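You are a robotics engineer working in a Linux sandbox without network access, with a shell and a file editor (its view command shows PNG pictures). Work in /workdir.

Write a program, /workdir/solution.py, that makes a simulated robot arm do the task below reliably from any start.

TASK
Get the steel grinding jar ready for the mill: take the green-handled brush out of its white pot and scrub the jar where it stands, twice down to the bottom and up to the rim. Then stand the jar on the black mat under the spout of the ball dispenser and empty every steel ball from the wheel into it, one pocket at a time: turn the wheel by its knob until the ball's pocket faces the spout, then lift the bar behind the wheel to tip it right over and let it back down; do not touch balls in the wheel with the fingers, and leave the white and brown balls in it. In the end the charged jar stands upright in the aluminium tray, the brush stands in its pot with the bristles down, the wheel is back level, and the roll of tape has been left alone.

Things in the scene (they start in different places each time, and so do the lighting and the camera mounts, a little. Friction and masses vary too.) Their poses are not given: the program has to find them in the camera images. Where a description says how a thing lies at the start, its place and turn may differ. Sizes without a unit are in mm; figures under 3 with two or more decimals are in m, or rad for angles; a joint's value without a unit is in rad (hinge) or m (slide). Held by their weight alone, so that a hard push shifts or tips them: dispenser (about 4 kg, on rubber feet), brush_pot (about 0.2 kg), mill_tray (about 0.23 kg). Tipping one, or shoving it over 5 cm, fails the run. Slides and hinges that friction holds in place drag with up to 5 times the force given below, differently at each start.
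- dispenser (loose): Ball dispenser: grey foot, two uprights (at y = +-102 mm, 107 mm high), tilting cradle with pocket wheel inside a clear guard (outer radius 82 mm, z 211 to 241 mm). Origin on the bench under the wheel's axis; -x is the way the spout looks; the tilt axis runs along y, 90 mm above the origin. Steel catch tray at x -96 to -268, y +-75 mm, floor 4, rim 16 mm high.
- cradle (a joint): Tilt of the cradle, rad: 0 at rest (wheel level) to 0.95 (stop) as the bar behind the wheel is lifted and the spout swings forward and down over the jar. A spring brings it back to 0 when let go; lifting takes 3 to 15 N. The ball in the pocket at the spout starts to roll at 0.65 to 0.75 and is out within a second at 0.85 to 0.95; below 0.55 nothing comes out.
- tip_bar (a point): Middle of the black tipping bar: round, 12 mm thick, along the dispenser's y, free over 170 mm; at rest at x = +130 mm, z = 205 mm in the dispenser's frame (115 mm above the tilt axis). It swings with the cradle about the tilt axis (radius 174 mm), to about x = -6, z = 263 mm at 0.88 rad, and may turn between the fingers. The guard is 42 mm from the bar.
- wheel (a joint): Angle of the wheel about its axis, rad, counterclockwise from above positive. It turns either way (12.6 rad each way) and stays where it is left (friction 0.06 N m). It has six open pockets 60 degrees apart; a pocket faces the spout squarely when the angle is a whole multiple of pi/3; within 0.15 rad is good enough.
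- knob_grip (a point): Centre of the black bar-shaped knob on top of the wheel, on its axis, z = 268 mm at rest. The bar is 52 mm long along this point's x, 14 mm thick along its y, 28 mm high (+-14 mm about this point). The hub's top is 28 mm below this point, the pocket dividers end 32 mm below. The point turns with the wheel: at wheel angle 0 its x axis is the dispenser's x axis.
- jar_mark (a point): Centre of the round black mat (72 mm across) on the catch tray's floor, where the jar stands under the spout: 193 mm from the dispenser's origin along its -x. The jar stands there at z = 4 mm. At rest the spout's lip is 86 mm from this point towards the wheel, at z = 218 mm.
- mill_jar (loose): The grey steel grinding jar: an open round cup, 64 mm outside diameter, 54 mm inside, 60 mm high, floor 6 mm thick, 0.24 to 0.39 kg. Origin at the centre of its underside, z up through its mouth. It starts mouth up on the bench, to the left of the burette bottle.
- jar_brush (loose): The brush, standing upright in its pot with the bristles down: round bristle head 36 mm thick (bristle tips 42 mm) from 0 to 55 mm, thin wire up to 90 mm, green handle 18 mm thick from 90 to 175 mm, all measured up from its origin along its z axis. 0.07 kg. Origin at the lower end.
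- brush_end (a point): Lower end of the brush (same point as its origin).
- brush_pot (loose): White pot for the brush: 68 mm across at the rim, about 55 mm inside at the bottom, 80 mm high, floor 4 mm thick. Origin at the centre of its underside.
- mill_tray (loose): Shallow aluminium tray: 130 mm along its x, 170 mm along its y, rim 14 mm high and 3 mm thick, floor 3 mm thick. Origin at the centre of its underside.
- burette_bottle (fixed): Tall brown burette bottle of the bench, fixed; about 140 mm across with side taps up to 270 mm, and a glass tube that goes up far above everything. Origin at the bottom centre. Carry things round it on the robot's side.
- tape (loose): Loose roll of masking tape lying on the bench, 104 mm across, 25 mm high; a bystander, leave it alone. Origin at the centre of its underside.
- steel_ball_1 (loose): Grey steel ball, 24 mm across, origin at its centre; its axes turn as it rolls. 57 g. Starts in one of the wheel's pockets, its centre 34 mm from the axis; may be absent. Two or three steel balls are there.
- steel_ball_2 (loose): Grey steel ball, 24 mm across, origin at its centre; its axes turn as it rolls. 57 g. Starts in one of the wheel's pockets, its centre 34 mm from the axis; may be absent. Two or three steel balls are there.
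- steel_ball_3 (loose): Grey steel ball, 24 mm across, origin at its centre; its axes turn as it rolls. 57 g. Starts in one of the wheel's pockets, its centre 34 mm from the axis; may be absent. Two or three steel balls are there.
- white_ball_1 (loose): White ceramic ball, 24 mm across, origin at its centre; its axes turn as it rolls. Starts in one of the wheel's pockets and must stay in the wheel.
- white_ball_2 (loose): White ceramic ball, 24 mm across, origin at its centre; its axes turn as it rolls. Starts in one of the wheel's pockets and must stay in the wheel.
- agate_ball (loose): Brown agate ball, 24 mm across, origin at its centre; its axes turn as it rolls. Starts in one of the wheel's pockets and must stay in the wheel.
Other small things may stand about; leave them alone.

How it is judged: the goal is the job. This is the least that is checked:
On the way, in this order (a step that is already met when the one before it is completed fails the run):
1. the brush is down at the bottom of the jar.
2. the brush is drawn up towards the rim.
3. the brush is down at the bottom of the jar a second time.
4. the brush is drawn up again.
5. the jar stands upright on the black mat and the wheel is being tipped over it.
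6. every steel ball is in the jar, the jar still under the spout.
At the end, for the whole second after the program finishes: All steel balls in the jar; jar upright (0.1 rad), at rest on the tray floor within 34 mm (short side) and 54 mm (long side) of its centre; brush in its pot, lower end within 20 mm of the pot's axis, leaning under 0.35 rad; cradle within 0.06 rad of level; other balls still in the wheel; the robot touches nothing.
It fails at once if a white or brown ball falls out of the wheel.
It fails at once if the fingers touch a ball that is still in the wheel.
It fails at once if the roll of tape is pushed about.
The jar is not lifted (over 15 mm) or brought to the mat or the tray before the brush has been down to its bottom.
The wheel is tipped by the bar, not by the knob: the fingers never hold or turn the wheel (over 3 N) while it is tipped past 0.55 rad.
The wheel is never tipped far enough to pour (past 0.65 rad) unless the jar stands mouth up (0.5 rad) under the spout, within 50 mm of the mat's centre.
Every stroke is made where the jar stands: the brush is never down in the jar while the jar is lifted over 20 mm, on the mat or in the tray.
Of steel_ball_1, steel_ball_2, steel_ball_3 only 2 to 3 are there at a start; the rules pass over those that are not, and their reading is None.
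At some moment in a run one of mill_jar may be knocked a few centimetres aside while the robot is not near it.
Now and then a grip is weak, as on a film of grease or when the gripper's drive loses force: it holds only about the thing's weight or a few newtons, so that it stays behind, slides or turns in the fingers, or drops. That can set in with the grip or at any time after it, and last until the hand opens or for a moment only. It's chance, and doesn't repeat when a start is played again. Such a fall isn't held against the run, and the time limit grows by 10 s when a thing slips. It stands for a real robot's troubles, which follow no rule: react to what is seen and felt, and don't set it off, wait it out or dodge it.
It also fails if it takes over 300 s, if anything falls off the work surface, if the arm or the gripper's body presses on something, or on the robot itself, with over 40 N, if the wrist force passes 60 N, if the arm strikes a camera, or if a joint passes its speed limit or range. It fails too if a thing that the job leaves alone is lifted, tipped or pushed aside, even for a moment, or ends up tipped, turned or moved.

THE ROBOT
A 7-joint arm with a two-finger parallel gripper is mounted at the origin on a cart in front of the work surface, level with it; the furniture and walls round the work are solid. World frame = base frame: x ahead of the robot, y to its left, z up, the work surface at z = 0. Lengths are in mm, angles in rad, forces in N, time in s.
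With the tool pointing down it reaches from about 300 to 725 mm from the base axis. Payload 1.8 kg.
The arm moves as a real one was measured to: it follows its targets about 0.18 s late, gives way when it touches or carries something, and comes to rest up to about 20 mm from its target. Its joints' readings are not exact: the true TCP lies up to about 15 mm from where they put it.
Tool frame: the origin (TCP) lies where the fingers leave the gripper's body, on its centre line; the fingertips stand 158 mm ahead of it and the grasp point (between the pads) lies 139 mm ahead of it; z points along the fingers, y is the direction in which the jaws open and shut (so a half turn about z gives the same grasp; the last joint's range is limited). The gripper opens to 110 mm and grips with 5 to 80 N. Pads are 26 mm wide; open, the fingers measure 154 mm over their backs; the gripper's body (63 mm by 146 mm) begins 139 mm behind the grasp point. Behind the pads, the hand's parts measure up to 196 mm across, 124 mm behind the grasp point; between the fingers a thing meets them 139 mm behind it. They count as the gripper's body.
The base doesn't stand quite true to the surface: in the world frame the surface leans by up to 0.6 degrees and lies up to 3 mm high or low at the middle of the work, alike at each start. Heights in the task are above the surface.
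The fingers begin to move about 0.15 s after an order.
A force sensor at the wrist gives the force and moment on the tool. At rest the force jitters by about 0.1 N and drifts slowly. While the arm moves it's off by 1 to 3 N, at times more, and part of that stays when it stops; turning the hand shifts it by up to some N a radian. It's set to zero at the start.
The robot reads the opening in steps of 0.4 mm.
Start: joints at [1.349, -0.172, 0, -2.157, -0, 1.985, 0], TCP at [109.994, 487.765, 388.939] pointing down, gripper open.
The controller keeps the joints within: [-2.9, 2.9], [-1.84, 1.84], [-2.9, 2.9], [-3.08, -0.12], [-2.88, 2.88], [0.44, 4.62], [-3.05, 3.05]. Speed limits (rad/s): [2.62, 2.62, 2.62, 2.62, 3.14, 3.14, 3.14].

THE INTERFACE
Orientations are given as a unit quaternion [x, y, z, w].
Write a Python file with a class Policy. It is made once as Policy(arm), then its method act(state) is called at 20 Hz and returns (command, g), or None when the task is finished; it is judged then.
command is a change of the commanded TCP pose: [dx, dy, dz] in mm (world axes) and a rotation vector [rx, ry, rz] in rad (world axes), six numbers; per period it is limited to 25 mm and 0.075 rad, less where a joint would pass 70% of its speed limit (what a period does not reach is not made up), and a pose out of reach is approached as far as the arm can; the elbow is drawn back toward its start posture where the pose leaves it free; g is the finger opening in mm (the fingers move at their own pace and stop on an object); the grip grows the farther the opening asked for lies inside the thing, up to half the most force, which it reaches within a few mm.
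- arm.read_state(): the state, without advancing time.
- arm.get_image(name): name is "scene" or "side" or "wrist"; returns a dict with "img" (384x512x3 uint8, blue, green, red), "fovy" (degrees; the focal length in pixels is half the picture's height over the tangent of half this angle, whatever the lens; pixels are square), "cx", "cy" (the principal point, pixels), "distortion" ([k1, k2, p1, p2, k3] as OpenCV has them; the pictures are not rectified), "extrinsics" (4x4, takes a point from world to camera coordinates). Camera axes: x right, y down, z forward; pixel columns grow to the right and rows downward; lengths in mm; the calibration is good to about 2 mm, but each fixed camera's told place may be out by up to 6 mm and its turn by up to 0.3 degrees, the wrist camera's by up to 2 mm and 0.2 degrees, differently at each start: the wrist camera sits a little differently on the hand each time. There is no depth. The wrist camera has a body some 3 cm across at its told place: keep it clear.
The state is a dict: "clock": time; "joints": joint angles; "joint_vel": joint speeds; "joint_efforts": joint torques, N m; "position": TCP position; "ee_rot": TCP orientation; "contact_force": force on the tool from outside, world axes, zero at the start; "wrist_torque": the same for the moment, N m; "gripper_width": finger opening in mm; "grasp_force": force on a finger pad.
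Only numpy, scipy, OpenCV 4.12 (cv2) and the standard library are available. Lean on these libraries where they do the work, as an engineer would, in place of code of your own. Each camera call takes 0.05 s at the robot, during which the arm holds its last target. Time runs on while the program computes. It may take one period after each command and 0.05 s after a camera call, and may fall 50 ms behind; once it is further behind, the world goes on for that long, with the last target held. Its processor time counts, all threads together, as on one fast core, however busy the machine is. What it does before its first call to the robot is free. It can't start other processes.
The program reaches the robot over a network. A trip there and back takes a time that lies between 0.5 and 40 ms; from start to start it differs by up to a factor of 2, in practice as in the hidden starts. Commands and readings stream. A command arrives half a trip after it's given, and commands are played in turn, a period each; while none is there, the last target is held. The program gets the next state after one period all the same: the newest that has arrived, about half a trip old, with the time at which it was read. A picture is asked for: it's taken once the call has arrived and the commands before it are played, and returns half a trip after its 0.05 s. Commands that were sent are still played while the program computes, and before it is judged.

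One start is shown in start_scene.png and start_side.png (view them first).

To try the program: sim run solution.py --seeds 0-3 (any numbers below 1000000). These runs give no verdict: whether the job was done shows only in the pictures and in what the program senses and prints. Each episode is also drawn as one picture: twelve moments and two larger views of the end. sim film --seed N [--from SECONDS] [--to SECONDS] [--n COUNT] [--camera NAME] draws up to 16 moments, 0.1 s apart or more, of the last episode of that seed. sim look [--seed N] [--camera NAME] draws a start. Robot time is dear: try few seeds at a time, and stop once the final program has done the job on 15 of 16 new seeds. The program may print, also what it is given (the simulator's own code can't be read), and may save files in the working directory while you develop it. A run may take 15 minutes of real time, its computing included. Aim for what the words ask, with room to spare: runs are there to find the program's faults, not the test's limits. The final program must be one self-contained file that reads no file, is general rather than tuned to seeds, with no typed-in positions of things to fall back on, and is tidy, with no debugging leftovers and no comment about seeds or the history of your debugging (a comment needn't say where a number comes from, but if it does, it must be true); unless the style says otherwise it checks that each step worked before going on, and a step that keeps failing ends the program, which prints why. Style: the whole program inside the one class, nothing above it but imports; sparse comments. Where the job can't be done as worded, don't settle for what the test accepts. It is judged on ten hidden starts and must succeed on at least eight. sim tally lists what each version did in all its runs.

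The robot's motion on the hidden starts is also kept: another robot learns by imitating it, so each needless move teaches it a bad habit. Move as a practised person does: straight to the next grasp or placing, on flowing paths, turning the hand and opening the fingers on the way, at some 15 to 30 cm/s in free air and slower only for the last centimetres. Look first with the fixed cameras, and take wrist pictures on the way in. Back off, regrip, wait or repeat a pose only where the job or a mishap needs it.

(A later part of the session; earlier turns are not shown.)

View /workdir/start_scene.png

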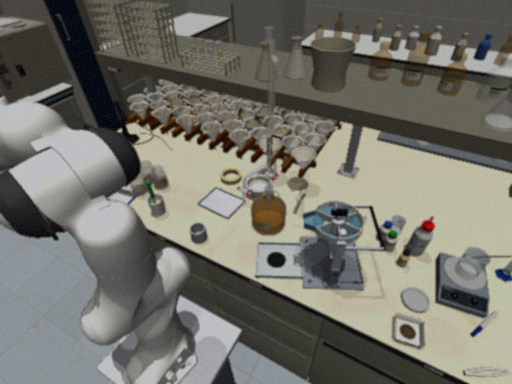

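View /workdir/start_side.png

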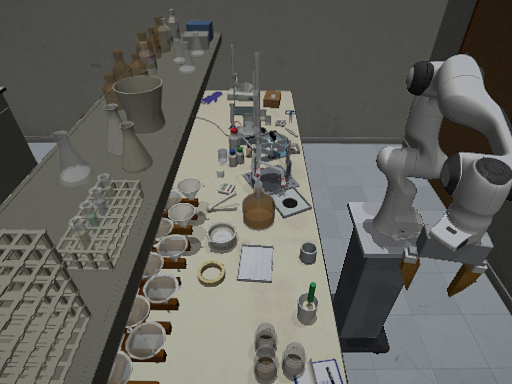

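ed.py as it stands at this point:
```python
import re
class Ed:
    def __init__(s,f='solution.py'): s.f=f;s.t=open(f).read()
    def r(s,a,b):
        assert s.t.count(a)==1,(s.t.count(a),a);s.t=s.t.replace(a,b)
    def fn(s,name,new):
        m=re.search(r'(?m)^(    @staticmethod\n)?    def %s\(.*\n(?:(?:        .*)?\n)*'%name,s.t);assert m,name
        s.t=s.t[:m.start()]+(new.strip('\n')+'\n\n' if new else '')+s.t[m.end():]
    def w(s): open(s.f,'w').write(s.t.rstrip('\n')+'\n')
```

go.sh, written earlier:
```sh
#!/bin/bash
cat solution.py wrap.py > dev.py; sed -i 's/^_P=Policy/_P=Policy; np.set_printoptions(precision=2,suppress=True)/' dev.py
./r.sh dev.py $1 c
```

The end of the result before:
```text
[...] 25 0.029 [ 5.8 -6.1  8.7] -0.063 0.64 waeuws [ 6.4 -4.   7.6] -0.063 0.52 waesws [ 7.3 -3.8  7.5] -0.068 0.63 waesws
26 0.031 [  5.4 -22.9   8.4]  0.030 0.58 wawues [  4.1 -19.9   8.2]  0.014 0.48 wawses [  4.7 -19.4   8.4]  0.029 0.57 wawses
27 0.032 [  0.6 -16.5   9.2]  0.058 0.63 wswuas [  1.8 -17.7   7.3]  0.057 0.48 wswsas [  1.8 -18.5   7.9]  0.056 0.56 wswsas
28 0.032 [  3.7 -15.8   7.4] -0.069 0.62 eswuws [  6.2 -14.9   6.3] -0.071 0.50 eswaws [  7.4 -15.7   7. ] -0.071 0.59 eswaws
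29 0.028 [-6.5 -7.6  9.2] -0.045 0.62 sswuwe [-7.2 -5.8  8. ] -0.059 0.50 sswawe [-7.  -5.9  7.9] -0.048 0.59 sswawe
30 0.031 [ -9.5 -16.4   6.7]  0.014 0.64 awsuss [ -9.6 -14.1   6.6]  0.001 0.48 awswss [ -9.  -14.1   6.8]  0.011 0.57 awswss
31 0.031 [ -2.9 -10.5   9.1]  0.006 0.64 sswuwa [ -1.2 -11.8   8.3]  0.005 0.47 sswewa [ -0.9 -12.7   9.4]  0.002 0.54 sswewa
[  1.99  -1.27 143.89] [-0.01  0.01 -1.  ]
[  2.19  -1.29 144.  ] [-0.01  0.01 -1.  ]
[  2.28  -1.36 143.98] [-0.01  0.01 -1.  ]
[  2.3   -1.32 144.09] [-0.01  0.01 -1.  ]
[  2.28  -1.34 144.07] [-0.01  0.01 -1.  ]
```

```bash
cd /workdir; python3 - <<'E'
from ed import Ed
e=Ed()
e.r("147.0, 39.0, 272.0","147.0, 39.0, 276.0");e.r("92.0, 36.0","92.0, 50.0")
e.r("240.0, 150.0, 70.0, 1.25","240.0, 160.0, 100.0, 1.25")
e.r('''abs(state["gripper_width"] - self.held) > 6:
                self.held = None
                self.steps.throw(self.Slip("it left the pads"))''','''abs(state["gripper_width"] - self.held) > 4.5:
                self.held = None
                self.steps.throw(self.Slip("the grip gave way"))''')
e.fn('scrub','''
    def scrub(self):
        yield from self.take_brush()
        while self.strokes < 2:
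            yield from self.brush_into(self.jar, 6)
            yield from self.move(self.goal + 54 * self.UP, 130)
            if self.strokes == 0:
                yield from self.arrive(6)
                yield from self.check_brush()
            self.strokes += 1
        yield from self.brush_into(self.pot, 4)
        yield from self.release(52)
        yield from self.move(self.backed(self.goal, 85), self.MEDIUM)
        self.brush = self.fit_handle(self.look("wrist"), self.pot[:3] + [0, 0, 4], np.array([0, 0, 1.0]))
        self.say(f"DBG brush back {self.brush[0] - self.pot[:3]} {self.brush[1]}")
        if np.linalg.norm(self.brush[0][:2] - self.pot[:2]) > 18:
            raise self.Slip("the brush does not stand in its pot")
''')
e.fn('take_brush','''
    def take_brush(self):
        first = self.gripped is None
        self.opening = 52.0
        if not first:
            yield from self.wait(0.3)
            yield from self.move(self.goal + max(0, 250 - self.goal[2]) * self.UP, self.MEDIUM)
            yield from self.arrive(20)
            self.spot_brush(self.look("side"), anywhere=False)
        self.yaw, self.pitch = self.stance(self.jar, self.HANDLE_GRIP + np.array([6, 50, 95]), 18)
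        grasp = self.handle_grasp()
        yield from self.move(self.backed(grasp, 115))
        yield from self.move(self.backed(grasp, 68), self.SLOW)
        view = self.look("wrist")
        if first:
            rim = np.vstack([self.ring(34, 80), self.ring(31, 80)])
            pot, match = self.fit(view, rim, self.pot, [35, 35, 10, 0], "xyz")
            self.say(f"DBG pot {pot - self.pot} {match:.2f}")
            if match > 0.2:
                shift = pot - self.pot
                self.pot, self.jar, self.bottle = pot, self.jar + shift, self.bottle + shift
                self.brush = (pot[:3] + [0, 0, 4], self.brush[1])
        self.brush = self.fit_handle(view, *self.brush)
        self.say(f"DBG brush {self.brush[0] - self.pot[:3]} {self.brush[1]}")
        grasp = self.handle_grasp()
        yield from self.move(self.backed(grasp, 50), self.SLOW)
        yield from self.move(grasp, 120)
        yield from self.arrive(6)
        yield from self.grip(18)
        view = self.look("wrist")
        end, axis = self.fit_handle(view, *self.brush, in_hand=True)
        # The brush still stands on its end, which calibrates the length that the camera sees.
        self.overhang = (self.brush[0] - end) @ axis
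        self.gripped = ((end - view.grasp) @ view.tool, axis @ view.tool)
        self.carried = (self.gripped[0] + self.overhang * self.gripped[1], self.gripped[1])
        self.say(f"DBG gripped {self.carried} {self.overhang:.1f}")
''')
e.r("def handle_grasp(self, yaw, pitch)","def handle_grasp(self)");e.r("self.HANDLE_GRIP * axis, yaw, pitch)","self.HANDLE_GRIP * axis, self.yaw, self.pitch)")
e.r("self.mount = None","self.mount = self.gripped = None")
e.fn('check_brush','''
    def check_brush(self):
        """Measures the brush in the hand; if it has slid, stands it back in the cup for a new grip."""
        view = self.look("wrist")
        end, axis = self.fit_handle(view, view.grasp + view.tool @ self.gripped[0], view.tool @ self.gripped[1], True)
        slid = (self.gripped[0] - (end - view.grasp) @ view.tool) @ self.gripped[1]
        end = end + self.overhang * axis
        self.carried = ((end - view.grasp) @ view.tool, axis @ view.tool)
        self.say(f"DBG in hand {self.carried[0]} {self.carried[1]} slid {slid:.1f}")
        cup = self.cup_under(end, 14)
        if abs(slid) > 8 and cup is not None and end[2] < cup[2] + 60:
            self.halt()
            yield from self.touch_down(self.brush_at(np.r_[end[:2], cup[2] + 5]))
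            raise self.Slip(f"the brush slid {slid:.0f} mm in the fingers")
        self.cover(view, self.brush_surface(end, axis, [(22, 0), (22, 55), (10, 175)]))
        return view
''')
e.fn('brush_into','''
    def brush_into(self, cup, floor):
        """Brings the brush over the cup unless it is in it, and lowers it to the cup's floor."""
        end = self.brush_end()
        if np.linalg.norm(end[:2] - cup[:2]) > 30:
            clear = self.rim(self.pot if cup is self.jar else self.jar)
            yield from self.move(self.brush_at(np.r_[end[:2], clear + 24]), self.MEDIUM)
            yield from self.check_brush()
            yield from self.move(self.brush_at(np.r_[end[:2], clear + 38]), self.MEDIUM)
            yield from self.aim_brush(cup)
        for _ in range(4):
            touched = yield from self.touch_down(self.brush_at(cup[:3] + [0, 0, floor]))
            if not touched:
                yield from self.check_brush()
            height = self.brush_end()[2] - cup[2] - floor
            self.say(f"DBG touched {touched} at {height:.1f} lateral {self.brush_end()[:2] - cup[:2]}")
            if height < 12:
                return
            self.say("the brush did not reach the floor")
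            yield from self.move(self.brush_at(np.r_[self.brush_end()[:2], self.rim(cup) + 38]), self.MEDIUM)
            yield from self.aim_brush(cup)
        raise RuntimeError("the brush does not go into its cup")

    def rim(self, cup):
        return cup[2] + (60 if cup is self.jar else 80)
''')
e.fn('aim_brush','''
    def aim_brush(self, cup):
        for _ in range(4):
            yield from self.move(self.brush_at(np.r_[cup[:2], self.rim(cup) + 40]), 210)
            yield from self.move(self.brush_at(np.r_[cup[:2], self.rim(cup) + 20]), 70)
            yield from self.arrive(25)
            view = yield from self.check_brush()
            if cup is self.pot or self.locate_jar(view, "xy", 15):
                break
        else:
            raise RuntimeError("the hand's camera does not find the jar")
        yield from self.move(self.brush_at(np.r_[cup[:2], self.rim(cup) + 12]), self.SLOW)
        yield from self.wait(1.0, lambda: np.linalg.norm(self.brush_end()[:2] - cup[:2]) < 5)
''')
e.r("def stance(self, place, heights, opening, obstacles):","def stance(self, place, heights, opening):")
e.r("        wanted = self.dispenser[3] + np.pi\n","        wanted, obstacles = self.dispenser[3] + np.pi, self.obstacles()\n")
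e.r("*([pot, handle] if self.strokes > 1 else [])","*([pot, handle] if opening > 50 else [])") if 0 else None
e.fn('locate_jar','''
    def locate_jar(self, view, free, within):
        """Updates the jar's place; True if the wrist picture shows it within reach of where it was expected."""
        self.cover(view, self.placed(np.vstack([self.ring(37, 0), self.ring(37, 80)]), self.pot)[0])
        place, match = self.fit(view, self.jar_outline(view, self.jar), self.jar, [66, 66, 0, 0], "xy")
        if "z" in free:
            place, match = self.fit(view, self.jar_outline(view, place), place, [4, 4, 10, 0], free)
        self.say(f"DBG jar {place - self.jar} {match:.2f}")
        found = match > (0.3 if "z" in free else 0.17)
        if not found:
            places = self.grid(self.jar, [120, 120, 0, 0], [6, 6, 1, 1])
            place, match = max(self.spot_jar([self.look("scene"), self.look("side")], places), key=lambda seen: seen[1])
            if match < 0.35:
                raise RuntimeError("no upright jar is to be seen")
        moved = np.linalg.norm((place - self.jar)[:2])
        self.jar[:] = place
        return found and moved < within
''')
e.fn('take_jar','''
    def take_jar(self):
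        if self.opening < self.JAR_OPEN and self.goal[2] < 150:
            yield from self.release(self.JAR_OPEN)
        self.opening = self.JAR_OPEN
        for _ in range(4):
            self.yaw, self.pitch = self.stance(self.jar, self.JAR_GRIP + np.array([0, 35, 70]), self.JAR_OPEN)
            grasp = self.pose(self.jar[:3] + [0, 0, self.JAR_GRIP], self.yaw, self.pitch)
            if self.goal[2] > 200:
                yield from self.move(self.backed(grasp, max(175, self.goal[2] - grasp[2] - 25)))
                yield from self.move(self.backed(grasp, 130), 200)
            elif self.goal[2] < grasp[2] + 55:
                yield from self.move(self.goal + (grasp[2] + 60 - self.goal[2]) * self.UP, self.MEDIUM)
            yield from self.move(self.backed(grasp, 70), self.MEDIUM)
            yield from self.arrive(65)
            if self.locate_jar(self.look("wrist"), "xyz", 22):
                break
        else:
            raise RuntimeError("the hand's camera does not find the jar")
        grasp = self.pose(self.jar[:3] + [0, 0, self.JAR_GRIP], self.yaw, self.pitch)
        yield from self.move(self.backed(grasp, 50), self.SLOW)
        yield from self.move(grasp, 120)
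        yield from self.arrive(5)
        self.unloaded = np.mean(self.lifts)
        yield from self.grip(64)
        hand = self.hand()
        self.gripped = self.carried = self.attitude(hand).inv().apply(self.jar[:3] - hand[:3]) * [1, 0, 1]
''')
e.r('''        if match < 0.17 or expected[2] - place[2] > 7:
            self.halt(everywhere=True)
            yield from self.touch_down(self.hand() - max(place[2] - self.jar[2], 0) * self.UP)
            self.jar[:2] = self.hand()[:2]
''','''        if match < 0.25 or expected[2] - place[2] > 9:
            self.halt(everywhere=True)
            yield from self.touch_down(self.hand() - max(place[2] - self.jar[2], 0) * self.UP)
''')
e.fn('carry','''
    def carry(self, route, yaw):
        """Lifts the jar a little and takes it along the route, looking whenever its weight is missed."""
        z = self.jar[2] + self.CARRY_HEIGHT
        yield from self.move(self.jar_at(np.r_[self.jar[:2], z], self.yaw), 130)
        yield from self.arrive(28)
        yield from self.check_jar()
        points = np.array([self.jar[:2], *route])
        covered = np.cumsum(np.linalg.norm(np.diff(points, axis=0), axis=1))
        looked = self.state["clock"]

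        def light():
            self.jar[:2] = self.hand()[:2]
            return self.state["clock"] > looked + 0.5 and np.mean(self.lifts) > self.unloaded - 0.8
        for point, share in zip(points[1:], covered / max(covered[-1], 1)):
            target = self.jar_at(np.r_[point, z], self.yaw + (yaw - self.yaw) * share)
            while (yield from self.move(target, 210, light)):
                self.say("DBG light")
                yield from self.check_jar()
                looked = self.state["clock"]
        self.yaw, self.jar[:2] = yaw, points[-1]
''')
e.r("< 100:\n            route.insert(-1, self.pot[:2] + 110","< 110:\n            route.insert(-1, self.pot[:2] + 120")
e.fn('stand_jar','''
    def stand_jar(self, place, outline, free):
        """Refines place with the jar in hand over it, stands the jar there, lets go and looks at it.

        Returns the jar's offset from place, in the frame of place.
        """
        place[2] = self.jar[2] - 2
        yield from self.move(self.goal - 12 * self.UP, 60)
        yield from self.arrive(16)
        self.refine(place, (yield from self.check_jar()), outline, 30, free)
        bottom = self.jar_at(place[:3] + [0, 0, 4], self.yaw)
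        yield from self.move(bottom + 22 * self.UP, 70)
        self.jar[:3] = place[:3] + [0, 0, 4]
        touched = yield from self.touch_down(bottom)
        self.say(f"DBG down {touched} {self.hand() - bottom}")
        yield from self.release(self.JAR_OPEN)
        yield from self.move(self.backed(self.goal, 60), self.MEDIUM)
        yield from self.move(self.pose(self.goal[:3] + [0, 0, 55], self.yaw), 200)
        view = self.look("wrist")
        if not self.locate_jar(view, "xyz", np.inf):
            raise self.Slip("the jar does not stand where it was put")
        self.cover(view, self.placed(np.vstack([self.ring(33, 0), self.ring(34, 60)]), self.jar)[0])
        place[2] = self.jar[2] - 4
        self.refine(place, view, outline, 12, free)
        offset = Rotation.from_euler("z", -place[3]).apply((self.jar - place)[:3])[:2]
        self.say(f"DBG stands {offset}")
        return offset

    def refine(self, place, view, outline, reach, free):
        seen, match = self.fit(view, outline, place, [reach, reach, 0, 0], free)
        self.say(f"DBG target {seen - place} {match:.2f}")
        if match > 0.14:
            place[:] = seen
''')
e.fn('jar_to_mat','''
    def jar_to_mat(self):
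        yield from self.take_jar()
        near = np.linalg.norm((self.jar - self.mat)[:2]) < 90
        yield from self.carry([self.mat[:2]] if near else self.lane(self.jar, self.mat), self.dispenser[3] + np.pi)
        offset = yield from self.stand_jar(self.mat, self.catch_outline(), "xy")
        if np.linalg.norm(offset) > 7.5:
            raise self.Slip("the jar is not in the middle of the mat")
        yield from self.move(self.pose(np.r_[self.goal[:2], 305], self.yaw))
        yield from self.move(self.over(-120, 350, np.pi))
''')
e.fn('jar_on_mat','''
    def jar_on_mat(self):
        """Checks with the fixed cameras, each against the mat as it saw it, that the jar has not been moved."""
        offsets = self.grid([0, 0, 4, 0], [70, 70, 0, 0], [3.5, 3.5, 1, 1])
        matches = 0
        for name, mat in self.mat_seen.items():
            view = self.look(name)
            outline = self.jar_outline(view, mat)
            matches = matches + self.match(view, outline[outline[:, 2] > 15], mat * [1, 1, 1, 0] + offsets) / 2
        near = np.linalg.norm(offsets[:, :2], axis=1) < 12
        self.say(f"DBG on mat {offsets[np.argmax(matches)][:2]} near {matches[near].max():.2f} far {matches[~near].max():.2f}")
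        if matches[near].max() > 0.85 * matches.max():
            return True
        self.jar[:2] = self.mat[:2] + offsets[np.argmax(matches), :2]
        return False
''')
e.fn('jar_to_tray','''
    def jar_to_tray(self):
        yield from self.take_jar()
        yaw = self.stance(self.tray, [self.JAR_GRIP], self.JAR_OPEN)[0]
        yield from self.carry(self.lane(self.jar, self.tray), yaw)
        offset = yield from self.stand_jar(self.tray, self.box(-64, 64, 84, 14, 18), "xyr")
        if abs(offset[0]) > 24 or abs(offset[1]) > 40:
            raise self.Slip("the jar is not well inside the tray")
''')
e.r("        yield from self.move(self.over(-120, 350, self.turn_now()))\n        yield from self.view_wheel(self.turn_now())\n        for","        yield from self.view_wheel(self.turn_now())\n        for")
a=e.t.index("            poured = yield from self.pour(");b=e.t.index("        else:\n            raise RuntimeError(\"the wheel is still")
e.t=e.t[:a]+'''            yield from self.pour(pocket, bar)
            if self.jar_moved:
                self.say("the jar has been moved off the mat")
                yield from self.move(self.over(-150, 340, np.pi))
                yield from self.persist("standing the jar on the mat", self.jar_to_mat)
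                self.jar_moved = False
            kinds = self.pocket_kinds()
            steel = [k for k in range(6) if kinds[k] == "steel"]
            last = not steel and kinds.count("unseen") == 1
            turn = self.plan(steel, self.angle, self.turn_now())[1] if steel else np.pi if last else self.turn_now()
            yield from self.view_wheel(turn, leaving=last)
'''+e.t[b:]
e.r("        self.colours = [[] for _ in range(6)]\n","        self.colours, self.jar_moved = [[] for _ in range(6)], False\n")
e.r("        if matches[near].max() > 0.85 * matches.max():\n            return True\n        self.jar[:2] = self.mat[:2] + offsets[np.argmax(matches), :2]\n        return False\n",
"        self.jar_moved = matches[near].max() < 0.85 * matches.max()\n        if self.jar_moved:\n            self.jar[:2] = self.mat[:2] + offsets[np.argmax(matches), :2]\n        return not self.jar_moved\n")
e.r("self.move(self.over(0, 345, turn), 200)","self.move(self.over(0, 340, turn), 200)")
e.r("self.move(self.over(0, 315, turn), self.SLOW)","self.move(self.over(0, 315, turn), 70)")
e.r("        yield from self.move(self.over(0, 305, grasp), self.SLOW)\n","        yield from self.move(self.over(0, 310, grasp), self.SLOW)\n")
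e.fn('tilt','''
    def tilt(self):
        """The cradle's tilt, from how far the fingers have pushed the bar forward."""
        slack = max(self.state["gripper_width"] - 12, 0) / 2
        reach = 130 + slack + (self.hand() - self.bar_grasp)[:3] @ self.heading(self.dispenser[3])
        return np.arccos(np.clip(reach / self.BAR_RADIUS, -1, 1)) - self.BAR_REST
''')
e.r("            self.goal = self.bar_grasp + np.r_[offset, 0, 0, 0]\n","            self.goal, self.swung = self.bar_grasp + np.r_[offset, 0, 0, 0], angle - self.BAR_REST\n")
e.r("def swing(self, start, end, rate):\n        along = self.heading(self.dispenser[3])","def swing(self, end, rate):\n        start, along = self.swung, self.heading(self.dispenser[3])")
e.fn('pour','''
    def pour(self, pocket, turn):
        """Tips the wheel by its bar, provided that the steel ball faces the spout and the jar is under it."""
        yield from self.move(self.over(90, 322, turn), 200)
        view = self.look("wrist")
        self.opening = 36.0
        if not self.read_wheel(view) or abs(self.wrap(self.angle + pocket * self.POCKET)) > 0.1 \\
                or self.pocket_kinds()[pocket] != "steel":
            return
        yield from self.move(self.over(130, 295, turn), self.MEDIUM)
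        yield from self.move(self.over(130, 258, turn), self.SLOW)
        place, match = self.fit(self.look("wrist"), self.bar_outline(), self.dispenser, [8, 8, 0, 0], "xy")
        x = 130 + ((place - self.dispenser)[:3] @ self.heading(self.dispenser[3]) if match > 0.25 else 0)
        self.say(f"DBG bar {x:.1f} {match:.2f}")
        yield from self.move(self.over(x, 204, turn), self.SLOW)
        yield from self.arrive(5)
        self.swung, self.bar_grasp = 0, self.goal
        try:
            self.servo = np.diag([0, 0, 0, 1, 1, 1])
            yield from self.grip(12)
            self.bar_grasp = np.r_[self.hand()[:3], self.goal[3:]]
            self.trim += self.goal - self.bar_grasp
            self.rebase(self.bar_grasp)
            yield from self.swing(0.48, 0.9)
            self.held = None
            if self.jar_on_mat():
                self.pours[pocket] += 1
                self.colours[pocket] = []
                yield from self.swing(self.POUR, 0.9)
                yield from self.wait(1.5, lambda: self.tilt() > 0.86)
                yield from self.wait(0.8)
                self.say(f"DBG tilt {self.tilt():.3f}")
        except self.Slip as reason:
            self.say(f"tipping the wheel: {reason}")
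        yield from self.swing(min(self.swung, 0.15), 0.9)
        yield from self.swing(0.01, 0.5)
        yield from self.wait(1.0, lambda: self.tilt() < 0.04)
        yield from self.release(36)
        yield from self.move(self.over(x, 308, turn), 200)
''')
e.fn('grip','''
    def grip(self, size):
        self.opening = size - 11.0
        widths = deque([np.inf] * 2, 2)

        def closed():
            widths.append(self.state["gripper_width"])
            return self.state["grasp_force"] > 12 and abs(widths[0] - widths[1]) < 0.5
        yield from self.wait(0.9, closed)
        self.say(f"DBG grip {widths[1]:.1f} {self.state['grasp_force']:.0f}")
        if not size - 6 < widths[1] < size + 4:
            raise self.Slip(f"the fingers closed to {widths[1]:.0f} mm on a thing of {size} mm")
        self.held = widths[1]
''')
e.r('''        self.mat_in_scene = np.r_[mat[:3], self.dispenser[3]]
        self.mat = self.mat_in_scene.copy()
''','''        self.mat = np.r_[mat[:3], self.dispenser[3]]
        self.mat_seen = {"scene": mat, "side": self.fit(side, self.ring(36, 4), mat, [30, 30, 0, 0], "xy")[0]}
''')
e.r('np.r_[self.mat[:3] - self.mat_in_scene[:3], 0]','np.r_[self.mat[:3] - self.mat_seen["scene"][:3], 0]')
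e.r("self.strokes, self.jar_floor = 0, 0","self.strokes = 0")
e.fn('fit_handle','''
    def fit_handle(self, view, end, axis, in_hand=False):
        """The brush as (lower end, axis) whose handle has the extent of the green in the wrist picture."""
        middle = end + 132 * axis
        reach = 50 * view.focal / np.linalg.norm(middle - view.eye)
        blobs = [blob for blob in self.green_blobs(view)
                 if np.linalg.norm(blob - self.project(view, middle), axis=1).min() < reach]
        if not blobs:
            raise self.Slip("the hand's camera does not find the brush")
        directions = self.ring(1, 0, 16)[:, :2].T
        extent = (np.vstack(blobs) @ directions).max(0) + 0.4
        across = view.tool[:, 1] - (view.tool[:, 1] @ axis) * axis
        frame = np.array([np.cross(across, axis), across, axis])
        pivot, freedom = (self.HANDLE_GRIP, [1, 2, 30, 0.01, 0.2]) if in_hand else (0, [10, 10, 1, 0.15, 0.15])

        def brush(x):
            x = x * freedom
            new = Rotation.from_rotvec(x[3:] @ frame[:2]).apply(axis)
            return end + pivot * (axis - new) + x[:3] @ frame, new

        def misfit(x):
            surface = self.brush_surface(*brush(x), [(9, 90), (8.4, 175)])
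            return np.r_[(self.project(view, surface) @ directions).max(0) - extent, x]
        return brush(least_squares(misfit, np.zeros(5), loss="soft_l1", max_nfev=20, ftol=1e-3).x)
''')
e.w()
E
time ./go.sh 1,14,20,11 | cut -c1-150
```

```text
seed 1: ran (95.72 s, 0.16 s of it while the program computed)
  peaks (forces smoothed over 0.04 s; joint_speed as a share of its limit): {'wrist_N': 17.76, 'joint_speed': 0.41}
  printed:
      0.0 s  DBG stance [2.08 0.  ] wanted 2.08 gap 154
      2.1 s  DBG pot [ 9.39 -1.05  1.84  0.  ] 0.52
      2.1 s  DBG brush [ 3.11 -2.17  4.07] [-0.01 -0.01  1.  ]
      3.5 s  DBG grip 15.1 40
      3.5 s  DBG gripped (array([  3.6 ,  -1.07, 149.23]), array([-0.02, -0.01, -1.  ])) 4.7
      4.2 s  DBG in hand [  3.68  -1.28 148.79] [-0.02 -0.01 -1.  ] slid -0.4
      5.9 s  DBG in hand [  3.69  -1.28 148.71] [-0.02 -0.01 -1.  ] slid -0.5
      5.9 s  DBG jar [-2.94 -0.87  0.    0.  ] 0.22
      7.8 s  DBG touched True at -0.2 lateral [2.42 0.19]
      8.6 s  DBG in hand [  3.71  -1.32 148.72] [-0.02 -0.01 -1.  ] slid -0.5
     10.0 s  DBG touched True at -0.2 lateral [0.72 0.1 ]
     10.5 s  DBG in hand [  3.71  -1.33 148.71] [-0.02 -0.01 -1.  ] slid -0.5
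     12.2 s  DBG in hand [  3.67  -1.3  148.64] [-0.02 -0.01 -1.  ] slid -0.6
     13.9 s  DBG touched True at 0.6 lateral [1.2  0.09]
     14.6 s  DBG brush back [ 1.24 -0.45  4.2 ] [-0.01  0.    1.  ]
     14.6 s  DBG stance [2.08 0.  ] wanted 2.08 gap 137
     16.3 s  DBG jar [-0.19 -5.37  0.26  0.  ] 0.62
     17.8 s  DBG grip 61.2 40
     18.5 s  DBG jar in hand [-3.46  1.63  0.33  0.  ] 0.39
     20.7 s  DBG jar in hand [-3.69  2.43  0.88  0.  ] 0.43
     20.7 s  DBG target [ 3.5  -1.81  0.    0.  ] 0.27
     21.8 s  DBG down True [ 3.45  0.12  2.64  0.   -0.   -0.  ]
     22.7 s  DBG jar [ 4.06 -1.09  3.28  0.  ] 0.66
     22.7 s  DBG target [ -5.64 -12.85   0.     0.  ] 0.35
     22.7 s  DBG stands [-5.6  14.18]
     22.7 s  standing the jar on the mat: the jar is not in the middle of the mat
     22.7 s  DBG stance [2.08 0.  ] wanted 2.08 gap 42
     22.9 s  DBG jar [-0.14 -0.69 -1.11  0.  ] 0.66
     24.7 s  DBG grip 61.2 40
     25.3 s  DBG jar in hand [-2.02 -0.54  0.53  0.  ] 0.39
     25.8 s  DBG jar in hand [-2.76 -0.45  1.    0.  ] 0.43
     25.8 s  DBG target [-0.62  1.03  0.    0.  ] 0.30
     27.0 s  DBG down True [ 0.67 -1.07 -1.03  0.   -0.    0.  ]
     27.9 s  DBG jar [ 1.3  -1.39 -0.2   0.  ] 0.65
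     27.9 s  DBG target [ 0.38 -0.07  0.    0.  ] 0.38
     27.9 s  DBG stands [1.6  0.17]
     29.8 s  DBG wheel [-0.13 -0.83  5.3   0.  ] -0.013 0.59
     29.8 s  DBG greys {0: -34, 1: -44, 2: -45}
     29.8 s  pockets: steel, steel, steel, unseen, white, white
     31.1 s  DBG wheel [-0.38  1.33 -2.27  0.  ] -0.019 0.58
     31.1 s  DBG greys {0: -35, 1: -44, 2: -45, 4: -120, 5: -121}
     31.8 s  DBG bar 128.9 0.89
     33.1 s  DBG grip 8.7 40
     33.7 s  DBG on mat [ 0.  -3.5] near 0.27 far 0.23
     35.6 s  DBG tilt 0.927
     37.8 s  DBG greys {1: -44, 2: -45, 4: -120, 5: -121}
     39.4 s  DBG wheel [-0.12 -1.91  0.8   0.  ] -0.017 0.62
     39.4 s  DBG greys {1: -43, 2: -44, 4: -121, 5: -120}
     39.4 s  pockets: empty, steel, steel, agate, white, white
     40.9 s  DBG grip 11.7 40
     43.2 s  DBG wheel [-0.12  2.03 -0.67  0.  ] -1.038 0.54
     43.2 s  DBG greys {1: -40, 2: -44, 4: -120, 5: -119}
     43.9 s  DBG bar 129.1 0.89
     45.3 s  DBG grip 8.7 40
     45.9 s  DBG on mat [-31.5 -42. ] near 0.01 far 0.33
     47.8 s  the jar has been moved off the mat
     49.0 s  DBG stance [2.08 0.  ] wanted 2.08 gap 25
     50.5 s  DBG jar [ 6.3   3.02 -1.6   0.  ] 0.62
     52.0 s  DBG grip 60.9 40
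     52.7 s  DBG jar in hand [-1.89 -0.29  1.13  0.  ] 0.43
     53.5 s  DBG jar in hand [-1.24  0.46  1.44  0.  ] 0.42
     53.5 s  DBG target [-10.94 -10.84   0.     0.  ] 0.30
     54.8 s  DBG down True [ 1.2   0.54 -1.53 -0.01  0.   -0.  ]
     55.6 s  DBG jar [ 0.94 -0.51  0.36  0.  ] 0.60
     55.6 s  DBG target [10.48 10.29  0.    0.  ] 0.38
     55.6 s  DBG stands [  4.84 -13.57]
     55.6 s  standing the jar on the mat: the jar is not in the middle of the mat
     55.6 s  DBG stance [2.08 0.  ] wanted 2.08 gap 42
     55.9 s  DBG jar [-0.68 -0.28 -0.81  0.  ] 0.64
     57.6 s  DBG grip 60.9 40
     58.3 s  DBG jar in hand [-1.6  -0.63 -0.75  0.  ] 0.43
     58.9 s  DBG jar in hand [-1.92 -0.55 -0.19  0.  ] 0.42
     58.9 s  DBG target [-0.16  0.23  0.    0.  ] 0.28
     60.1 s  DBG down True [ 1.95 -0.34 -2.33 -0.    0.   -0.  ]
     61.0 s  DBG jar [ 2.08 -0.95 -2.15  0.  ] 0.63
     61.0 s  DBG target [ 0.56 -0.45  0.    0.  ] 0.39
     61.0 s  DBG stands [1.17 1.08]
     62.0 s  DBG greys {1: -40, 2: -44, 4: -120, 5: -119}
     63.6 s  DBG wheel [0.36 0.11 0.61 0.  ] -1.037 0.59
     63.6 s  DBG greys {1: -38, 2: -43, 4: -120, 5: -119}
     63.6 s  pockets: empty, steel, steel, agate, white, white
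     64.1 s  DBG wheel [ 0.24  0.23 -0.55  0.  ] -1.041 0.60
     64.1 s  DBG greys {1: -38, 2: -42, 4: -119, 5: -119}
     64.8 s  DBG bar 129.1 0.89
     66.2 s  DBG grip 8.7 40
     66.8 s  DBG on mat [ 0.  -3.5] near 0.27 far 0.25
     68.6 s  DBG tilt 0.924
     71.0 s  DBG greys {2: -42, 4: -119, 5: -119}
     72.1 s  DBG wheel [-0.89 -1.06  0.19  0.  ] -1.038 0.54
     72.1 s  DBG greys {2: -42, 4: -119, 5: -117}
     72.1 s  pockets: empty, empty, steel, agate, white, white
     73.4 s  DBG grip 11.7 40
     75.8 s  DBG wheel [ 1.65  1.6  -0.65  0.  ] -2.087 0.60
     75.8 s  DBG greys {2: -42, 4: -120, 5: -118}
     76.5 s  DBG bar 129.2 0.89
     77.8 s  DBG grip 8.7 40
     78.4 s  DBG on mat [ -3.5 -10.5] near 0.24 far 0.24
     80.3 s  DBG tilt 0.921
     82.6 s  DBG greys {4: -120, 5: -118}
     84.1 s  DBG wheel [-1.54 -2.93  1.32  0.  ] -2.084 0.58
     84.1 s  DBG greys {4: -120, 5: -118}
     84.1 s  pockets: empty, empty, empty, agate, white, white
     84.6 s  DBG stance [2.08 0.  ] wanted 2.08 gap 47
     85.9 s  DBG jar [-1.57 -1.71  1.48  0.  ] 0.63
     87.4 s  DBG grip 60.5 40
     87.4 s  DBG stance [2.08 0.  ] wanted 2.08 gap 109
     88.1 s  DBG jar in hand [-2.23  0.63 -2.12  0.  ] 0.41
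     91.4 s  DBG jar in hand [-2.59  0.48 -1.58  0.  ] 0.39
     91.4 s  DBG target [ 9.57 -8.28  0.    0.01] 0.37
     93.0 s  DBG down True [ 1.77  1.34 -4.42 -0.   -0.   -0.  ]
     93.9 s  DBG jar [ 2.18  1.08 -4.15  0.  ] 0.58
     93.9 s  DBG target [ 0.13 -1.09  0.   -0.  ] 0.44
     93.9 s  DBG stands [2.12 2.11]
     94.4 s  finished
    TAG 24031245_2358
seed 14: ran (78.41 s, 0.11 s of it while the program computed)
  peaks (forces smoothed over 0.04 s; joint_speed as a share of its limit): {'wrist_N': 9.3, 'joint_speed': 0.47}
  printed:
      0.0 s  DBG stance [2.66 0.15] wanted 2.06 gap 10
      2.2 s  DBG pot [ 5.95 -2.88  3.87  0.  ] 0.51
      2.2 s  DBG brush [ 3.44 -0.79  4.05] [-0.01 -0.    1.  ]
      3.6 s  DBG grip 15.1 40
      3.6 s  DBG gripped (array([ 27.54,   0.22, 144.97]), array([-0.17, -0.  , -0.98])) 4.1
      4.3 s  DBG in hand [ 27.56  -0.13 144.91] [-0.17 -0.   -0.98] slid -0.1
      6.6 s  DBG in hand [ 27.13  -0.28 144.97] [-0.17  0.   -0.99] slid -0.1
      6.6 s  DBG jar [ -0.8  -11.51   0.     0.  ] 0.34
      8.6 s  DBG touched True at -0.7 lateral [ 2.76 -0.46]
      9.4 s  DBG in hand [ 26.82  -0.14 144.99] [-0.17 -0.   -0.99] slid -0.1
     10.7 s  DBG touched True at -0.6 lateral [ 1.6 -0.2]
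     11.3 s  DBG in hand [ 27.03  -0.38 144.97] [-0.17  0.   -0.99] slid -0.1
     13.6 s  DBG in hand [ 27.12  -0.27 144.89] [-0.17  0.   -0.99] slid -0.2
     15.3 s  DBG touched True at 0.2 lateral [ 1.9  -0.29]
     16.0 s  DBG brush back [ 1.97 -0.17  4.12] [-0.  0.  1.]
     16.0 s  DBG stance [2.56 0.3 ] wanted 2.06 gap 23
     18.2 s  DBG jar [-0.24  3.84  0.45  0.  ] 0.56
     19.7 s  DBG grip 60.9 40
     20.3 s  DBG jar in hand [-2.06  1.22 -0.5   0.  ] 0.38
     22.0 s  DBG jar in hand [-2.01  3.55 -0.55  0.  ] 0.35
     22.0 s  DBG target [  2.74 -13.69   0.     0.  ] 0.31
     23.1 s  DBG down True [-2.17  3.53  0.49  0.    0.    0.  ]
     24.0 s  DBG jar [ 3.11 -1.09  2.75  0.  ] 0.50
     24.0 s  DBG target [-0.65  0.99  0.    0.  ] 0.43
     24.0 s  DBG stands [3.61 2.33]
     26.0 s  DBG wheel [-4.21 -5.67  3.66  0.  ] 0.023 0.59
     26.0 s  DBG greys {0: 11, 4: -83}
     26.0 s  pockets: steel, empty, white, unseen, white, agate
     27.3 s  DBG wheel [-0.01 -0.01 -1.06  0.  ] 0.018 0.60
     27.3 s  DBG greys {0: 8, 3: -6, 4: -81}
     28.0 s  DBG bar 129.1 0.88
     29.4 s  DBG grip 6.0 40
     30.0 s  DBG on mat [-38.5 -14. ] near 0.05 far 0.34
     31.9 s  the jar has been moved off the mat
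     33.1 s  DBG stance [2.06 0.  ] wanted 2.06 gap 57
     34.6 s  DBG jar [ 52.73 -40.06  -3.78   0.  ] 0.61
     34.6 s  DBG stance [2.06 0.3 ] wanted 2.06 gap 30
     34.9 s  DBG jar [0.14 1.85 2.32 0.  ] 0.60
     36.4 s  DBG grip 60.1 40
     37.1 s  DBG jar in hand [-1.84  3.17  1.65  0.  ] 0.40
     37.8 s  DBG jar in hand [-0.61  1.65  0.43  0.  ] 0.40
     37.8 s  DBG target [ 0.13 -0.65  0.    0.  ] 0.43
     39.0 s  DBG down True [-0.48 -1.25 -1.8  -0.   -0.01 -0.  ]
     39.9 s  DBG jar [ 2.4  -2.45 -0.89  0.  ] 0.49
     39.9 s  DBG target [-0.02 -0.06  0.    0.  ] 0.41
     39.9 s  DBG stands [3.26 1.01]
     41.0 s  DBG greys {0: 8, 3: -6, 4: -81}
     42.6 s  DBG wheel [-0.09 -0.41  0.63  0.  ] 0.019 0.59
     42.6 s  DBG greys {0: 0, 3: -6, 4: -82}
     42.6 s  pockets: steel, empty, white, steel, white, agate
     43.1 s  DBG wheel [-0.02  0.01 -0.6   0.  ] 0.018 0.59
     43.1 s  DBG greys {0: 0, 3: -6, 4: -83}
     43.8 s  DBG bar 129.0 0.89
     45.4 s  DBG grip 6.0 40
     46.0 s  DBG on mat [ 7.  -3.5] near 0.26 far 0.24
     47.9 s  DBG tilt 0.932
     50.2 s  DBG greys {3: -6, 4: -83}
     51.8 s  DBG wheel [ 0.16 -0.08 -0.71  0.  ] 0.019 0.64
     51.8 s  DBG greys {2: -75, 3: -6, 4: -82}
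     51.8 s  pockets: unseen, empty, white, steel, white, agate
     53.3 s  DBG grip 11.3 40
     58.2 s  DBG wheel [-0.19  0.18  0.09  0.  ] 3.100 0.59
     58.2 s  DBG greys {2: -78, 3: -6, 4: -82}
     58.9 s  DBG bar 129.0 0.88
     60.6 s  DBG grip 6.0 40
     61.2 s  DBG on mat [ 7.  -3.5] near 0.26 far 0.24
     63.1 s  DBG tilt 0.933
     65.4 s  DBG greys {2: -78, 4: -82}
     67.0 s  DBG wheel [-0.06 -0.32  1.54  0.  ] 3.104 0.63
     67.0 s  DBG greys {2: -76, 4: -82}
     67.0 s  pockets: empty, empty, white, empty, white, agate
     67.4 s  DBG stance [2.06 0.  ] wanted 2.06 gap 48
     68.8 s  DBG jar [-3.47 -2.98  1.93  0.  ] 0.52
     70.2 s  DBG grip 60.1 40
     70.2 s  DBG stance [2.06 0.  ] wanted 2.06 gap 45
     70.9 s  DBG jar in hand [-0.77  1.48 -5.09  0.  ] 0.32
     74.0 s  DBG jar in hand [-0.54  0.31 -6.39  0.  ] 0.33
     74.0 s  DBG target [  7.19 -16.43   0.    -0.  ] 0.25
     75.7 s  DBG down False [ 1.09 -0.06 -7.82 -0.   -0.   -0.  ]
     76.5 s  DBG jar [ 1.44  0.27 -6.65  0.  ] 0.51
     76.5 s  DBG target [ 3.93  1.85  0.   -0.  ] 0.44
     76.5 s  DBG stands [-2.26 -1.88]
     77.1 s  finished
    TAG 24012068_2361
seed 20: ran (66.04 s, 0.1 s of it while the program computed)
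  peaks (forces smoothed over 0.04 s; joint_speed as a share of its limit): {'wrist_N': 15.94, 'joint_speed': 0.42}
  printed:
      0.0 s  DBG stance [2.01 0.15] wanted 2.01 gap 31
      2.0 s  DBG pot [ 4.38 -1.67  5.38  0.  ] 0.57
      2.0 s  DBG brush [1.76 3.78 4.06] [-0.01 -0.01  1.  ]
      3.5 s  DBG grip 15.1 40
      3.5 s  DBG gripped (array([ 25.24,  -0.47, 146.67]), array([-0.17, -0.  , -0.99])) 4.1
      4.2 s  DBG in hand [ 25.17  -0.79 146.81] [-0.17  0.   -0.99] slid 0.1
      6.0 s  DBG in hand [ 25.2   -0.95 146.82] [-0.17  0.   -0.99] slid 0.1
      6.0 s  DBG jar [15.88 57.18  0.    0.  ] 0.26
      6.7 s  DBG in hand [ 25.5   -0.85 146.86] [-0.17  0.   -0.99] slid 0.2
      6.7 s  DBG jar [-15.3 -62.3   0.    0. ] 0.34
      7.4 s  DBG in hand [ 25.26  -0.79 146.8 ] [-0.17  0.   -0.99] slid 0.1
      7.4 s  DBG jar [-0.03 -0.78  0.    0.  ] 0.35
      9.4 s  DBG touched True at -0.5 lateral [1.87 0.13]
     10.3 s  DBG in hand [ 25.13  -0.73 146.69] [-0.17  0.   -0.99] slid -0.0
     11.6 s  DBG touched True at -0.5 lateral [0.42 1.88]
     12.2 s  DBG in hand [ 25.52  -0.87 146.64] [-0.17  0.   -0.98] slid 0.0
     13.9 s  DBG in hand [ 25.51  -0.96 146.6 ] [-0.17  0.   -0.98] slid -0.0
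     15.6 s  DBG touched True at 0.2 lateral [ 1.44 -0.68]
     16.3 s  DBG brush back [ 1.71 -0.67  4.12] [-0.01 -0.    1.  ]
     16.3 s  DBG stance [2.01 0.15] wanted 2.01 gap 28
     18.1 s  DBG jar [-0.57  2.17 -1.89  0.  ] 0.63
     19.6 s  DBG grip 60.9 40
     20.2 s  DBG jar in hand [-2.74  3.54  1.06  0.  ] 0.33
     22.3 s  DBG jar in hand [-2.76  3.69  1.5   0.  ] 0.41
     22.3 s  DBG target [-0.42 -5.1   0.    0.  ] 0.32
     23.4 s  DBG down True [ 4.57 -0.43  3.64  0.   -0.   -0.01]
     24.2 s  DBG jar [ 6.65 -2.37  3.27  0.  ] 0.65
     24.2 s  DBG target [0.14 0.14 0.   0.  ] 0.41
     24.2 s  DBG stands [5.03 4.84]
     26.2 s  DBG wheel [-5.37 -4.04  5.65  0.  ] -0.035 0.57
     26.2 s  DBG greys {0: -63, 2: 6, 5: -63}
     26.2 s  pockets: white, empty, steel, unseen, agate, white
     27.5 s  DBG grip 11.7 40
     30.7 s  DBG wheel [ 1.15 -0.13 -2.61  0.  ] -2.062 0.59
     30.7 s  DBG greys {0: -63, 2: 6, 5: -65}
     31.4 s  DBG bar 128.9 0.74
     32.8 s  DBG grip 8.7 40
     33.4 s  DBG on mat [ 7. -7.] near 0.43 far 0.40
     35.2 s  DBG tilt 0.923
     37.5 s  DBG greys {0: -63, 5: -65}
     38.6 s  DBG wheel [-0.5  -0.39  0.47  0.  ] -2.078 0.62
     38.6 s  DBG greys {0: -63, 5: -67}
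     38.6 s  pockets: white, empty, empty, unseen, agate, white
     39.8 s  DBG wheel [ 0.43  0.03 -0.25  0.  ] -2.077 0.66
     39.8 s  DBG greys {0: -63, 5: -68}
     39.8 s  pockets: white, empty, empty, unseen, agate, white
     41.0 s  DBG wheel [ 0.01 -0.57 -0.44  0.  ] -2.075 0.60
     41.0 s  DBG greys {0: -64, 3: 6, 5: -69}
     41.0 s  pockets: white, empty, empty, steel, agate, white
     43.4 s  DBG grip 12.1 40
     46.6 s  DBG wheel [-0.1   0.96 -0.49  0.  ] -3.129 0.57
     46.6 s  DBG greys {0: -65, 3: 6, 5: -69}
     47.3 s  DBG bar 129.0 0.76
     48.7 s  DBG grip 8.7 40
     49.3 s  DBG on mat [ 7.  -3.5] near 0.43 far 0.36
     51.1 s  DBG tilt 0.923
     53.4 s  DBG greys {0: -65, 5: -69}
     54.9 s  DBG wheel [-1.15 -0.49  1.84  0.  ] -3.121 0.60
     54.9 s  DBG greys {0: -65, 5: -70}
     54.9 s  pockets: white, empty, empty, empty, agate, white
     55.4 s  DBG stance [2.01 0.  ] wanted 2.01 gap 45
     56.7 s  DBG jar [-3.37 -3.17 -0.12  0.  ] 0.63
     58.1 s  DBG grip 60.9 40
     58.1 s  DBG stance [2.01 0.  ] wanted 2.01 gap 62
     58.8 s  DBG jar in hand [-1.22  2.09 -0.56  0.  ] 0.37
     62.0 s  DBG jar in hand [-1.25  1.62 -0.52  0.  ] 0.35
     62.0 s  DBG target [ 6.01  1.37  0.   -0.02] 0.41
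     63.3 s  DBG down True [ 1.43 -0.64 -3.57 -0.01 -0.   -0.  ]
     64.2 s  DBG jar [ 1.96  0.09 -4.37  0.  ] 0.54
     64.2 s  DBG target [-0.82 -0.48  0.   -0.01] 0.58
     64.2 s  DBG stands [2.83 0.23]
     64.7 s  finished
    TAG 23984205_2362
seed 11: ran (81.15 s, 0.11 s of it while the program computed)
  peaks (forces smoothed over 0.04 s; joint_speed as a share of its limit): {'wrist_N': 11.09, 'joint_speed': 0.43}
  printed:
      0.0 s  DBG stance [1.86 0.  ] wanted 1.86 gap 25
      2.0 s  DBG pot [8.28 0.27 1.1  0.  ] 0.57
      2.0 s  DBG brush [-0.66  0.07  4.07] [-0.01 -0.02  1.  ]
      3.5 s  DBG grip 15.1 40
      3.5 s  DBG gripped (array([  4.42,   0.75, 148.55]), array([-0.03, -0.  , -1.  ])) 4.8
      4.2 s  DBG in hand [  4.45   0.36 148.03] [-0.03 -0.   -1.  ] slid -0.5
      6.2 s  DBG in hand [  4.56   0.39 148.07] [-0.03 -0.   -1.  ] slid -0.5
      6.2 s  DBG jar [0.7  0.51 0.   0.  ] 0.18
      8.1 s  DBG touched True at -0.3 lateral [2.46 0.01]
      9.0 s  DBG in hand [  4.71   0.45 148.2 ] [-0.03 -0.   -1.  ] slid -0.3
     10.3 s  DBG touched True at -0.3 lateral [ 1.19 -0.02]
     10.9 s  DBG in hand [  4.57   0.36 148.21] [-0.03 -0.   -1.  ] slid -0.3
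     12.8 s  DBG in hand [  4.57   0.36 148.21] [-0.03 -0.   -1.  ] slid -0.3
     14.5 s  DBG touched True at 0.4 lateral [ 1.26 -0.2 ]
     15.3 s  DBG brush back [ 2.2  -1.71  4.18] [-0.01 -0.02  1.  ]
     15.3 s  DBG stance [1.86 0.15] wanted 1.86 gap 43
     17.2 s  DBG jar [ 2.69 -4.61  0.25  0.  ] 0.60
     18.6 s  DBG grip 61.2 40
     19.3 s  DBG jar in hand [ -1.46   3.14 -11.21   0.  ] 0.41
     19.4 s  standing the jar on the mat: the grip gave way
     19.7 s  DBG stance [1.86 0.15] wanted 1.86 gap 39
     19.9 s  DBG jar [7.06 0.53 0.52 0.  ] 0.68
     21.3 s  DBG grip 60.5 40
     21.9 s  DBG jar in hand [-0.63  1.39  1.39  0.  ] 0.44
     23.9 s  DBG jar in hand [-0.46  1.34  1.33  0.  ] 0.39
     23.9 s  DBG target [ 3.97 -9.82  0.    0.  ] 0.34
     24.9 s  DBG down True [-0.27  2.24  0.97  0.01 -0.    0.  ]
     25.8 s  DBG jar [ 3.73 -1.74  3.96  0.  ] 0.66
     25.8 s  DBG target [5.94 3.25 0.   0.  ] 0.46
     25.8 s  DBG stands [ 4.17 -3.53]
     27.9 s  DBG wheel [-0.49 -4.21  4.84  0.  ] -0.041 0.60
     27.9 s  DBG greys {1: -9, 4: -12, 5: -78}
     27.9 s  pockets: empty, steel, agate, unseen, steel, white
     29.3 s  DBG grip 11.3 40
     31.6 s  DBG wheel [-1.27 -0.68 -1.34  0.  ] -1.018 0.53
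     31.6 s  DBG greys {1: -12, 4: -12}
     32.4 s  DBG bar 129.4 0.87
     33.8 s  DBG grip 6.0 40
     34.4 s  DBG on mat [-17.5  31.5] near 0.07 far 0.36
     36.3 s  the jar has been moved off the mat
     37.5 s  DBG stance [1.86 0.  ] wanted 1.86 gap 43
     39.1 s  DBG jar [ 1.05 -8.48 -4.15  0.  ] 0.74
     40.6 s  DBG grip 60.1 40
     41.3 s  DBG jar in hand [-0.78  3.7   3.3   0.  ] 0.43
     42.0 s  DBG jar in hand [-0.02  3.21  3.1   0.  ] 0.43
     42.0 s  DBG target [-7.47 -3.03  0.    0.  ] 0.44
     43.2 s  DBG down True [ 0.91  0.29  0.99 -0.   -0.   -0.  ]
     44.1 s  DBG jar [ 1.11 -0.98  2.09  0.  ] 0.67
     44.1 s  DBG target [7.59 1.21 0.   0.  ] 0.39
     44.1 s  DBG stands [ 0.28 -6.84]
     45.2 s  DBG greys {1: -12, 4: -12}
     46.8 s  DBG wheel [-0.11 -0.18  0.51  0.  ] -1.017 0.61
     46.8 s  DBG greys {1: -12, 4: -11, 5: -78}
     46.8 s  pockets: empty, steel, agate, unseen, steel, white
     47.3 s  DBG wheel [-0.14 -0.22 -0.67  0.  ] -1.016 0.59
     47.3 s  DBG greys {1: -12, 4: -12}
     48.0 s  DBG bar 129.0 0.88
     49.3 s  DBG grip 6.0 40
     49.9 s  DBG on mat [-14.  -7.] near 0.33 far 0.34
     51.8 s  DBG tilt 0.919
     54.2 s  DBG greys {4: -12}
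     56.6 s  DBG wheel [ 0.1   3.03 -1.65  0.  ] -1.016 0.70
     56.6 s  DBG greys {3: -77, 4: -12}
     56.6 s  pockets: empty, empty, agate, white, steel, white
     57.9 s  DBG grip 11.3 40
     61.9 s  DBG wheel [ 0.49 -2.8   1.89  0.  ] 2.045 0.54
     61.9 s  DBG greys {3: -77, 4: -12, 5: -77}
     62.6 s  DBG bar 129.2 0.85
     64.0 s  DBG grip 6.0 40
     64.6 s  DBG on mat [-14.  -7.] near 0.32 far 0.36
     66.4 s  DBG tilt 0.918
     68.8 s  DBG greys {3: -77, 5: -77}
     70.4 s  DBG wheel [ 0.23  1.65 -0.02  0.  ] 2.065 0.62
     70.4 s  DBG greys {3: -77, 5: -77}
     70.4 s  pockets: empty, empty, agate, white, empty, white
     70.8 s  DBG stance [1.86 0.  ] wanted 1.86 gap 49
     72.1 s  DBG jar [-0.15  1.51 -2.02  0.  ] 0.66
     73.6 s  DBG grip 60.1 40
     73.6 s  DBG stance [1.86 0.  ] wanted 1.86 gap 111
     74.3 s  DBG jar in hand [-0.57  3.45  1.32  0.  ] 0.45
     77.0 s  DBG jar in hand [-0.62  2.57  0.61  0.  ] 0.43
     77.0 s  DBG target [16.51 -4.38  0.    0.01] 0.50
     78.5 s  DBG down True [ 2.34 -0.01 -2.68 -0.   -0.01 -0.  ]
     79.3 s  DBG jar [ 3.98 -0.89 -1.32  0.  ] 0.66
     79.3 s  DBG target [-0.86  1.53  0.   -0.01] 0.56
     79.3 s  DBG stands [ 5.1 -1.8]
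     79.8 s  finished
    TAG 24049646_2359
seed 1 drawn, picture: /workdir/pics/film_68_1.png
seed 11 drawn, picture: /workdir/pics/film_68_11.png
seed 14 drawn, picture: /workdir/pics/film_68_14.png
seed 20 drawn, picture: /workdir/pics/film_68_20.png
4 run

real	3m4.693s
user	0m0.062s
sys	0m0.019s
```

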